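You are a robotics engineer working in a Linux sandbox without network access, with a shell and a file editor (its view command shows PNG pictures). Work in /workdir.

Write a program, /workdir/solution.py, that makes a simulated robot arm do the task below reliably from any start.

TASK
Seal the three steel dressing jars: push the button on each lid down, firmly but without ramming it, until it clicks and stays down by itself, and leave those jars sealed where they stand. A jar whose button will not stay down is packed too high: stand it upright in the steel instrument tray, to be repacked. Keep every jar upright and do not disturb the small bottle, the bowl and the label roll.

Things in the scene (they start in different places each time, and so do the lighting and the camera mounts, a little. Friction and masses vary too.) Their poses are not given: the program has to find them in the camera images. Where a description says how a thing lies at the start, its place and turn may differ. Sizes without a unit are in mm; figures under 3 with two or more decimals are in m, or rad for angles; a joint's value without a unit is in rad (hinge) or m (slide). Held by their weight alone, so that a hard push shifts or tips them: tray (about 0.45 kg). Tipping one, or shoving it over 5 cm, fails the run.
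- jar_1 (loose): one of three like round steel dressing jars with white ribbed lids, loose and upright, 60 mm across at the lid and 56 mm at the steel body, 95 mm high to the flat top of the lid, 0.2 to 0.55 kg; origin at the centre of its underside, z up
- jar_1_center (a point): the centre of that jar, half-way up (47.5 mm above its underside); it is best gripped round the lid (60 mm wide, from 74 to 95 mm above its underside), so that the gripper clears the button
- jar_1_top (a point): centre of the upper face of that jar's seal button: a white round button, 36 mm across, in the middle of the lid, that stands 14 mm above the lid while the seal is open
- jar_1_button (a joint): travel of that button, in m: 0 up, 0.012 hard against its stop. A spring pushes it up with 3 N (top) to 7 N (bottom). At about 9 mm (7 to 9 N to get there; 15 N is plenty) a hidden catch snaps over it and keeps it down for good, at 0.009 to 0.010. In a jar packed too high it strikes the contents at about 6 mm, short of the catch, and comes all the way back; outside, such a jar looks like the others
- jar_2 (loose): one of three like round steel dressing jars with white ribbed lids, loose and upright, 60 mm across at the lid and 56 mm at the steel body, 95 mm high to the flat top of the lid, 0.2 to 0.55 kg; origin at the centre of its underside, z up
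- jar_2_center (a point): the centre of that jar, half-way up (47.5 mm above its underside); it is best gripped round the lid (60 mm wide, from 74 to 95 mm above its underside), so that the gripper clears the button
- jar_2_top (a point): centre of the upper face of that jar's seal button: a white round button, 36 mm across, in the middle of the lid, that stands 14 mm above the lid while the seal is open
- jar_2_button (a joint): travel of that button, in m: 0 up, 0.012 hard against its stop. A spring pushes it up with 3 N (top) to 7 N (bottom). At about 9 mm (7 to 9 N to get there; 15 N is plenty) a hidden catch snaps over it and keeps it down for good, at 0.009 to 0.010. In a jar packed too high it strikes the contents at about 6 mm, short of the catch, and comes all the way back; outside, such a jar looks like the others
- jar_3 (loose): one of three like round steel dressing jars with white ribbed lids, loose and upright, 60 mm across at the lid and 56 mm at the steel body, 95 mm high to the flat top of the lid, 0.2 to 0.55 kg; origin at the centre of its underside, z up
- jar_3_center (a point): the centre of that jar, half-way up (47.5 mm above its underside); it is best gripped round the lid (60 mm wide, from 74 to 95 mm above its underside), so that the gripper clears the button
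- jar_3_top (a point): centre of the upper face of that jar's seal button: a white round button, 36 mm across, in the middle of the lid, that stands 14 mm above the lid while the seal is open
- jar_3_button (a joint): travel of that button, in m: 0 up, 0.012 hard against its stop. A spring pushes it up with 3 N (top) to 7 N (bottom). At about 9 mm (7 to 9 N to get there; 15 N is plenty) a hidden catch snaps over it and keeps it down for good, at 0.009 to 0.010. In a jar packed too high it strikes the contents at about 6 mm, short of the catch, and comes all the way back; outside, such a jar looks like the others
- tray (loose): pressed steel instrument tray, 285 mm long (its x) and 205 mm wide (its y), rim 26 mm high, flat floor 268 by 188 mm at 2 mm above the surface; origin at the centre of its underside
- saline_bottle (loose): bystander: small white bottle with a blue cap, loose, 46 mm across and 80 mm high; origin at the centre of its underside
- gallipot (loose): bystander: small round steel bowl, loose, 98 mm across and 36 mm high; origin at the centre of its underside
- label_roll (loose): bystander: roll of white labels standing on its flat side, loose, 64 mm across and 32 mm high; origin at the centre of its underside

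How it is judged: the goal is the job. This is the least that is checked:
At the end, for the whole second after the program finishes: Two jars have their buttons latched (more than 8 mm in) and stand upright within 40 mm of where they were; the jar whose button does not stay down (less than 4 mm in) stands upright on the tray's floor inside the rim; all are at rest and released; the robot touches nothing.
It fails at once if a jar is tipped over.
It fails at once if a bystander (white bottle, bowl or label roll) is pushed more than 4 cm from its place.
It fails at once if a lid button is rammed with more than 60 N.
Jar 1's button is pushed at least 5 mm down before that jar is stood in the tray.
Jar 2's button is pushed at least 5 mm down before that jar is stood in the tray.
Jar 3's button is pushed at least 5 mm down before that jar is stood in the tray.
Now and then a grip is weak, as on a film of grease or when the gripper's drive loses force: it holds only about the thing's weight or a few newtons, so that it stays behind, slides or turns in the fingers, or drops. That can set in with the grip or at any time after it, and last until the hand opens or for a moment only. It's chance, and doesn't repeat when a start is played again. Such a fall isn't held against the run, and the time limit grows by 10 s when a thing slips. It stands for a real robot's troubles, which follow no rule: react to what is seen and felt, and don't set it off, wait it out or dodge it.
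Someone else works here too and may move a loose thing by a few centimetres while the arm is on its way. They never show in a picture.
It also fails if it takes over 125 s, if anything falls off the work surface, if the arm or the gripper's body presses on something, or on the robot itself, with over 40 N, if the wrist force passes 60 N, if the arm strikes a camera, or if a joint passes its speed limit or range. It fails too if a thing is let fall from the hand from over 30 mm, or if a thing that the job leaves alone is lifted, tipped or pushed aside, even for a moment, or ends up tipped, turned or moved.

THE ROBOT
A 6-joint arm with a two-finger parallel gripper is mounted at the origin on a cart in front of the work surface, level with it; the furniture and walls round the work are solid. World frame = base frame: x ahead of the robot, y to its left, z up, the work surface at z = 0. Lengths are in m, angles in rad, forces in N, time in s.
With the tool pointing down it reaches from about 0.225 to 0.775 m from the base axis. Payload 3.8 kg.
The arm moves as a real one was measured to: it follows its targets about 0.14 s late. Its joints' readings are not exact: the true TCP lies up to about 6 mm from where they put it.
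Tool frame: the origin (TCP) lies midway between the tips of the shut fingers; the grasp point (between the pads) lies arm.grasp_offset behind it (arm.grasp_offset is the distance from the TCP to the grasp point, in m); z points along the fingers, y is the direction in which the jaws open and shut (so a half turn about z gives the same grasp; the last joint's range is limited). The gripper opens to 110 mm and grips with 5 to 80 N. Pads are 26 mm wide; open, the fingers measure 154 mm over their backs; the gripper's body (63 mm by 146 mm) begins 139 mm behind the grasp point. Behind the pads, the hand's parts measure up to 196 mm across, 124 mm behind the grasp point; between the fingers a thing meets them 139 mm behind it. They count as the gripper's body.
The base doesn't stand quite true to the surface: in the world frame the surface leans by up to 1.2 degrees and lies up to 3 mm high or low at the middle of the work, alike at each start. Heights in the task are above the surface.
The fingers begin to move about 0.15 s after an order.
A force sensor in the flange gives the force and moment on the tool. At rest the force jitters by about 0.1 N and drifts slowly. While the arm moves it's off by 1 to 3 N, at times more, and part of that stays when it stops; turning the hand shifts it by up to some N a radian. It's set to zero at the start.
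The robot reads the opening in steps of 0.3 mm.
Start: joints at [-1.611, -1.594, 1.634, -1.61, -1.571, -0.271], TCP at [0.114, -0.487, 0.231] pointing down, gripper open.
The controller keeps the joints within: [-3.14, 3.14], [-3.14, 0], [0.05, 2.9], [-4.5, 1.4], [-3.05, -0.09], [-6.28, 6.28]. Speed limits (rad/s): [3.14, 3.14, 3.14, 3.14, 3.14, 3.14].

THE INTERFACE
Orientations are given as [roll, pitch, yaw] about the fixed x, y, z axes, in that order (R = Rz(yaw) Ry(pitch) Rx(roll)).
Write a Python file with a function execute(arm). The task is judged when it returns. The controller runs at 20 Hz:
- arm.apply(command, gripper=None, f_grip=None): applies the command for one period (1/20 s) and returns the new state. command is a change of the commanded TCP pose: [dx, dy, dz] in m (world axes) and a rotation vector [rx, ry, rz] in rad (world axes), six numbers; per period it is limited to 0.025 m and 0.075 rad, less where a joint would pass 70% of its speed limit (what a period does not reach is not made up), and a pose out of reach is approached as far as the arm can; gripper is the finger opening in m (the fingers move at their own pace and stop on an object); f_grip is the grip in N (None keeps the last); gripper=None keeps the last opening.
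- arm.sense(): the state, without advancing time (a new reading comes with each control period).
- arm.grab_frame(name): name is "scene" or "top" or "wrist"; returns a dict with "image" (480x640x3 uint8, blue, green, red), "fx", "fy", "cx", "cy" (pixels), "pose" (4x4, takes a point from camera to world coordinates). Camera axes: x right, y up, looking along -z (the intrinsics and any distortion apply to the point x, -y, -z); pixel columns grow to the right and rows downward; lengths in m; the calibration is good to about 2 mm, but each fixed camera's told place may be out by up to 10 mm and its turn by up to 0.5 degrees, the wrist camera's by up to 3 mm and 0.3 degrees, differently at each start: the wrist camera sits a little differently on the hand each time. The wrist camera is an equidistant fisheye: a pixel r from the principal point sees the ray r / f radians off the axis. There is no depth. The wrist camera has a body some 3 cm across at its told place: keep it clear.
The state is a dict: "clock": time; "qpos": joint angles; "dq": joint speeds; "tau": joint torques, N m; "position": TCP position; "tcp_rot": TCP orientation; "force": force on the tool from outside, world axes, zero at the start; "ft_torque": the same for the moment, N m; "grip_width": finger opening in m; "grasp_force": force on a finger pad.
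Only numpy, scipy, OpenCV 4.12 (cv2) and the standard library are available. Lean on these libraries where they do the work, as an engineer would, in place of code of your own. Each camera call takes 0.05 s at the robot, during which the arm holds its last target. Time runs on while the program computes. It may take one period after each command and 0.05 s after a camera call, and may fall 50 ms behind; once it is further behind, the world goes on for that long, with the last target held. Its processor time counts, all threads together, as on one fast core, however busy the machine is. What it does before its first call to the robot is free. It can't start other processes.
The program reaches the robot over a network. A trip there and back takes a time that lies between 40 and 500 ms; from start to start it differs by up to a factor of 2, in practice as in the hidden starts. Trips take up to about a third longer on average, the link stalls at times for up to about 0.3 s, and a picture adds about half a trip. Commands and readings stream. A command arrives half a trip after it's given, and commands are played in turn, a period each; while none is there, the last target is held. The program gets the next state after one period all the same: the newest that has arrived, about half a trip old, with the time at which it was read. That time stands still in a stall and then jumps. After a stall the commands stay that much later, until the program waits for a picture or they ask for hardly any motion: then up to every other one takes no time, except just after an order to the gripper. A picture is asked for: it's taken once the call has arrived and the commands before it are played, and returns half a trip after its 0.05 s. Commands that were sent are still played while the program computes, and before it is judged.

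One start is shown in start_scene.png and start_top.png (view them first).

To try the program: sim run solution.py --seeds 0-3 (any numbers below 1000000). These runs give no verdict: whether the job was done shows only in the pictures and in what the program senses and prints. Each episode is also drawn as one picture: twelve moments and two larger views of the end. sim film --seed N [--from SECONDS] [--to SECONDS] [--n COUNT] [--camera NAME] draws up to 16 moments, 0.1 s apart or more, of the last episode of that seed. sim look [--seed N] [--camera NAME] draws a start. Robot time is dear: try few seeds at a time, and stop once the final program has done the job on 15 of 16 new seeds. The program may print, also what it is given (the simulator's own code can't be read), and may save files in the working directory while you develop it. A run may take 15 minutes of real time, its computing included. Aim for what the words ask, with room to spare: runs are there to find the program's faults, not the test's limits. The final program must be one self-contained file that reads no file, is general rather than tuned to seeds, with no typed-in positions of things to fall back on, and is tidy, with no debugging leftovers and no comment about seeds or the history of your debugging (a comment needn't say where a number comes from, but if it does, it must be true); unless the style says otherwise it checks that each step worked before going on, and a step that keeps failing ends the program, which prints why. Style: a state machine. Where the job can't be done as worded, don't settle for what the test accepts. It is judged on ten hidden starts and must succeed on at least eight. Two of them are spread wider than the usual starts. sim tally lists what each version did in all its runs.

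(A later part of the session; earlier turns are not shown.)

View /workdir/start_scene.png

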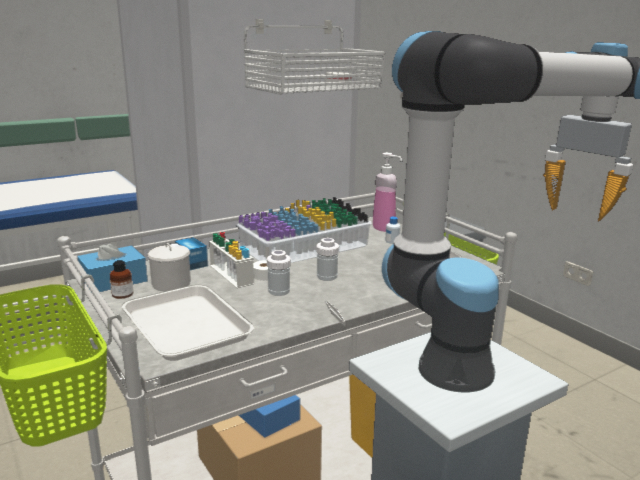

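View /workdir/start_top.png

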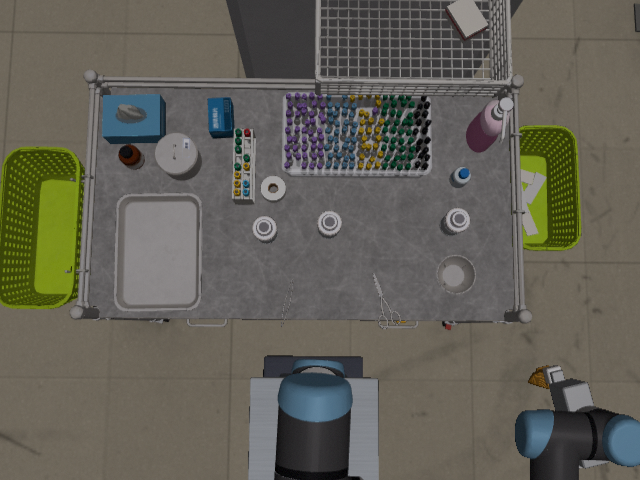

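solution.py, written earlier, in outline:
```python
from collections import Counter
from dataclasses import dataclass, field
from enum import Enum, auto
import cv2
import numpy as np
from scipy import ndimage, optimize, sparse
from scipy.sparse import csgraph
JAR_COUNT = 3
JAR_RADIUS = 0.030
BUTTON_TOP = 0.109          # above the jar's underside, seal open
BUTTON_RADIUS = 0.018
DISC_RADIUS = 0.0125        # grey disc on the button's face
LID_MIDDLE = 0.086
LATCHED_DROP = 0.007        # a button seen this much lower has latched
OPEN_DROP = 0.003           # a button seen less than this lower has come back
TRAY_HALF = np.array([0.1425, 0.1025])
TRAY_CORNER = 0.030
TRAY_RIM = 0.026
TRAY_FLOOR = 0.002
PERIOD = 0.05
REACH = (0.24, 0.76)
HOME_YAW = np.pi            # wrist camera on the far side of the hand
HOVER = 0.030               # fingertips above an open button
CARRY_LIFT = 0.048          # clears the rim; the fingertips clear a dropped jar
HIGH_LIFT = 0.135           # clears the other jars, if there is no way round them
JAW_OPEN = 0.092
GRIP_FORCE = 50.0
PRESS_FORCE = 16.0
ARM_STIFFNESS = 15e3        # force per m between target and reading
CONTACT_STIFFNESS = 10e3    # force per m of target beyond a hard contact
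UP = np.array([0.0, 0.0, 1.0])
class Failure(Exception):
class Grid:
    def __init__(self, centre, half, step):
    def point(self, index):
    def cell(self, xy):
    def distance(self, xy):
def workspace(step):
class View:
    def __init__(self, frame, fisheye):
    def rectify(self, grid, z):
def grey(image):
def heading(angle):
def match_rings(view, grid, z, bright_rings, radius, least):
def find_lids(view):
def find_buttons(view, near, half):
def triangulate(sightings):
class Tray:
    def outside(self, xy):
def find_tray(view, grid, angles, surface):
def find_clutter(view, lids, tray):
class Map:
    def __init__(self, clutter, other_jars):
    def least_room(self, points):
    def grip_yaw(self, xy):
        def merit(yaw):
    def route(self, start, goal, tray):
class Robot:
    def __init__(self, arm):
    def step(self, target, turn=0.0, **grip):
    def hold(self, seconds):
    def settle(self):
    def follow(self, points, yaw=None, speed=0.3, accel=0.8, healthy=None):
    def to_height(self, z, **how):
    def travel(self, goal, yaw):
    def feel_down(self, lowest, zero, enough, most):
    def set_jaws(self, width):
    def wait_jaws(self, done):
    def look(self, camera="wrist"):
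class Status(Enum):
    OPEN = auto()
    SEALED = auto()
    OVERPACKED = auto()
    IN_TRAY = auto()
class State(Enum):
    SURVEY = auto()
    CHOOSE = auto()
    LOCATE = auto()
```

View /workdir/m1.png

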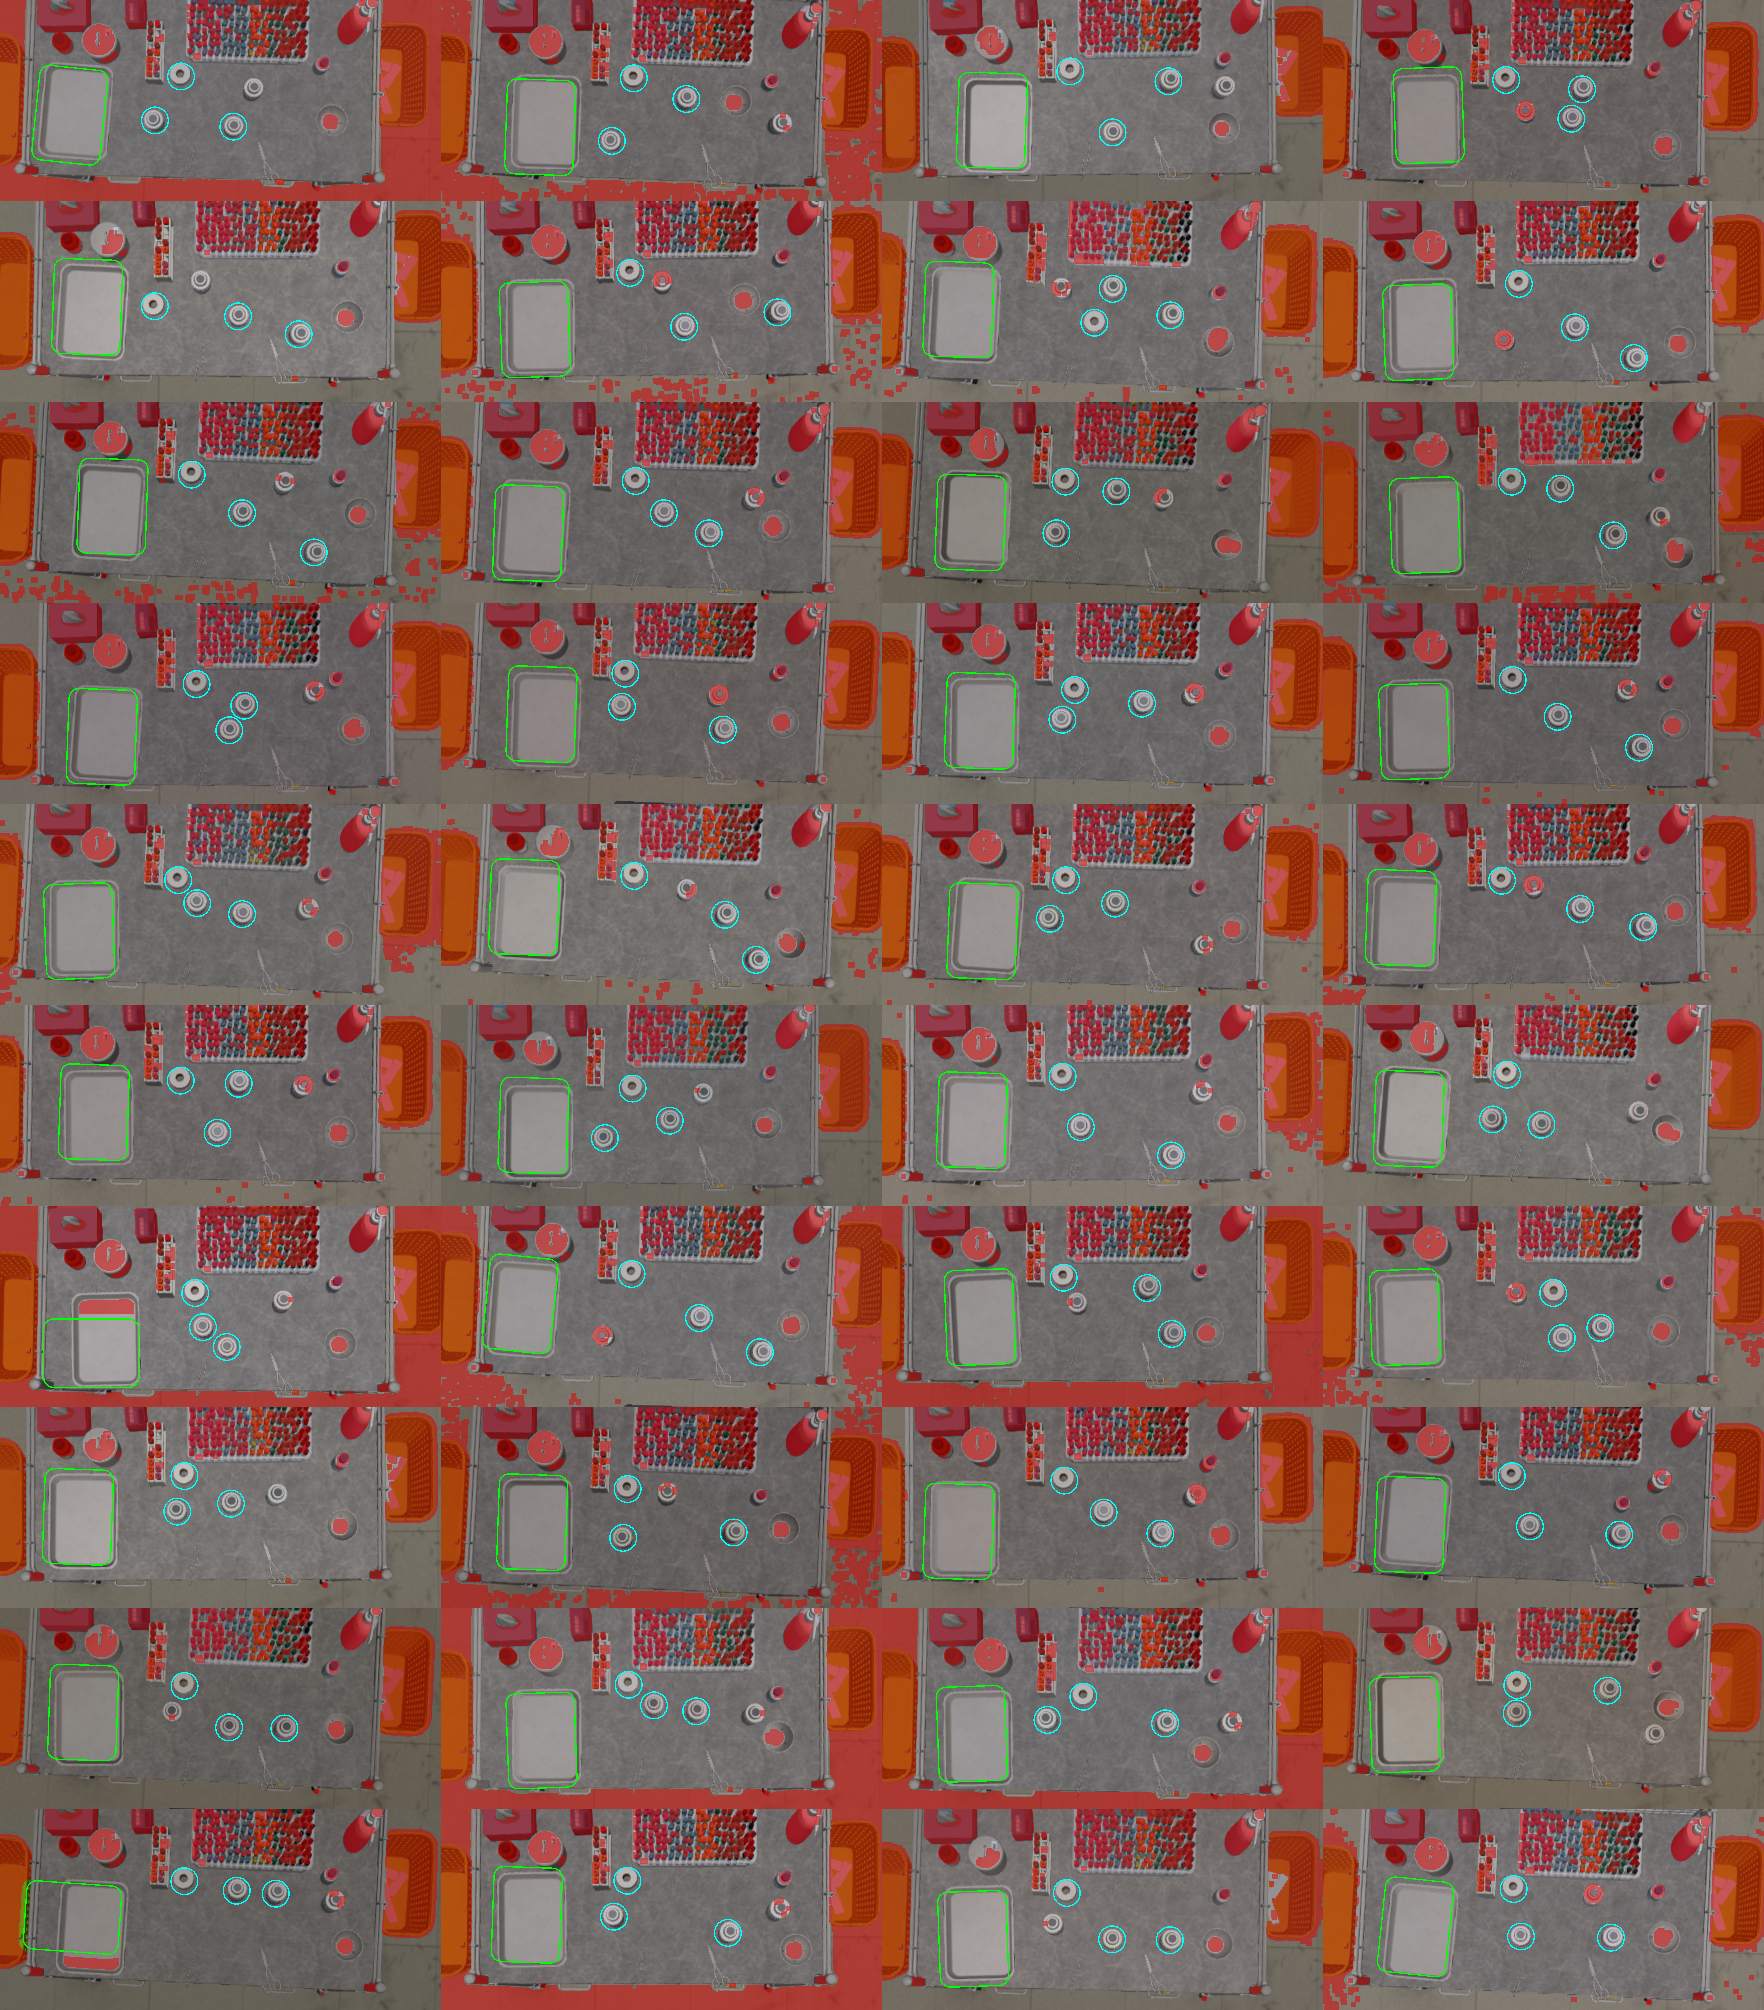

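```bash
cd /workdir; cat > t2.py <<'E'
import pickle,glob
from solution import *
s,F=pickle.load(open(glob.glob('d/p0_*')[0],'rb'));L,W=pickle.load(open('d/p1.pkl','rb'))
g=Grid((.47,.355),.2,.001)
I=[v.rectify(g,z) for z in (.028,.004) for v in (View(F['top'],False),View(W[11],True),View(W[4],True),View(W[0],True))]
cv2.imwrite('m1.png',np.vstack([np.hstack(I[:4]),np.hstack(I[4:])]))
def ray(f,u,v):
    d=f['pose'][:3,:3]@np.array([(u-f['cx'])/f['fx'],-(v-f['cy'])/f['fy'],-1]);o=f['pose'][:3,3];return o,o+d
for n,a,b in [('postL',(78,318),(140,333)),('postR',(526,310),(522,235)),('basketFL',(308,80),(290,57)),('basketFR',(507,74),(392,49)),('pump',(503,97),(398,154)),('tube',(244,195),(256,254))]:
    print(n,triangulate([ray(F['top'],*a),ray(F['scene'],*b)]))
E
python3 t2.py
```

View /workdir/m1.png

```text
postL (array([0.29721082, 0.565636  , 0.10270556]), np.float64(0.002132810222938897))
postR (array([ 0.29873781, -0.48158405,  0.09718743]), np.float64(0.0041589557950224105))
basketFL (array([0.6914884 , 0.01881815, 0.55626415]), np.float64(0.004106737811067718))
basketFR (array([ 0.69522365, -0.31948406,  0.56784744]), np.float64(0.0023769313096714535))
pump (array([ 0.76596936, -0.41285484,  0.24498251]), np.float64(0.0013943850058307306))
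tube (array([0.58748447, 0.18248846, 0.08388339]), np.float64(0.0022794041480039945))
```

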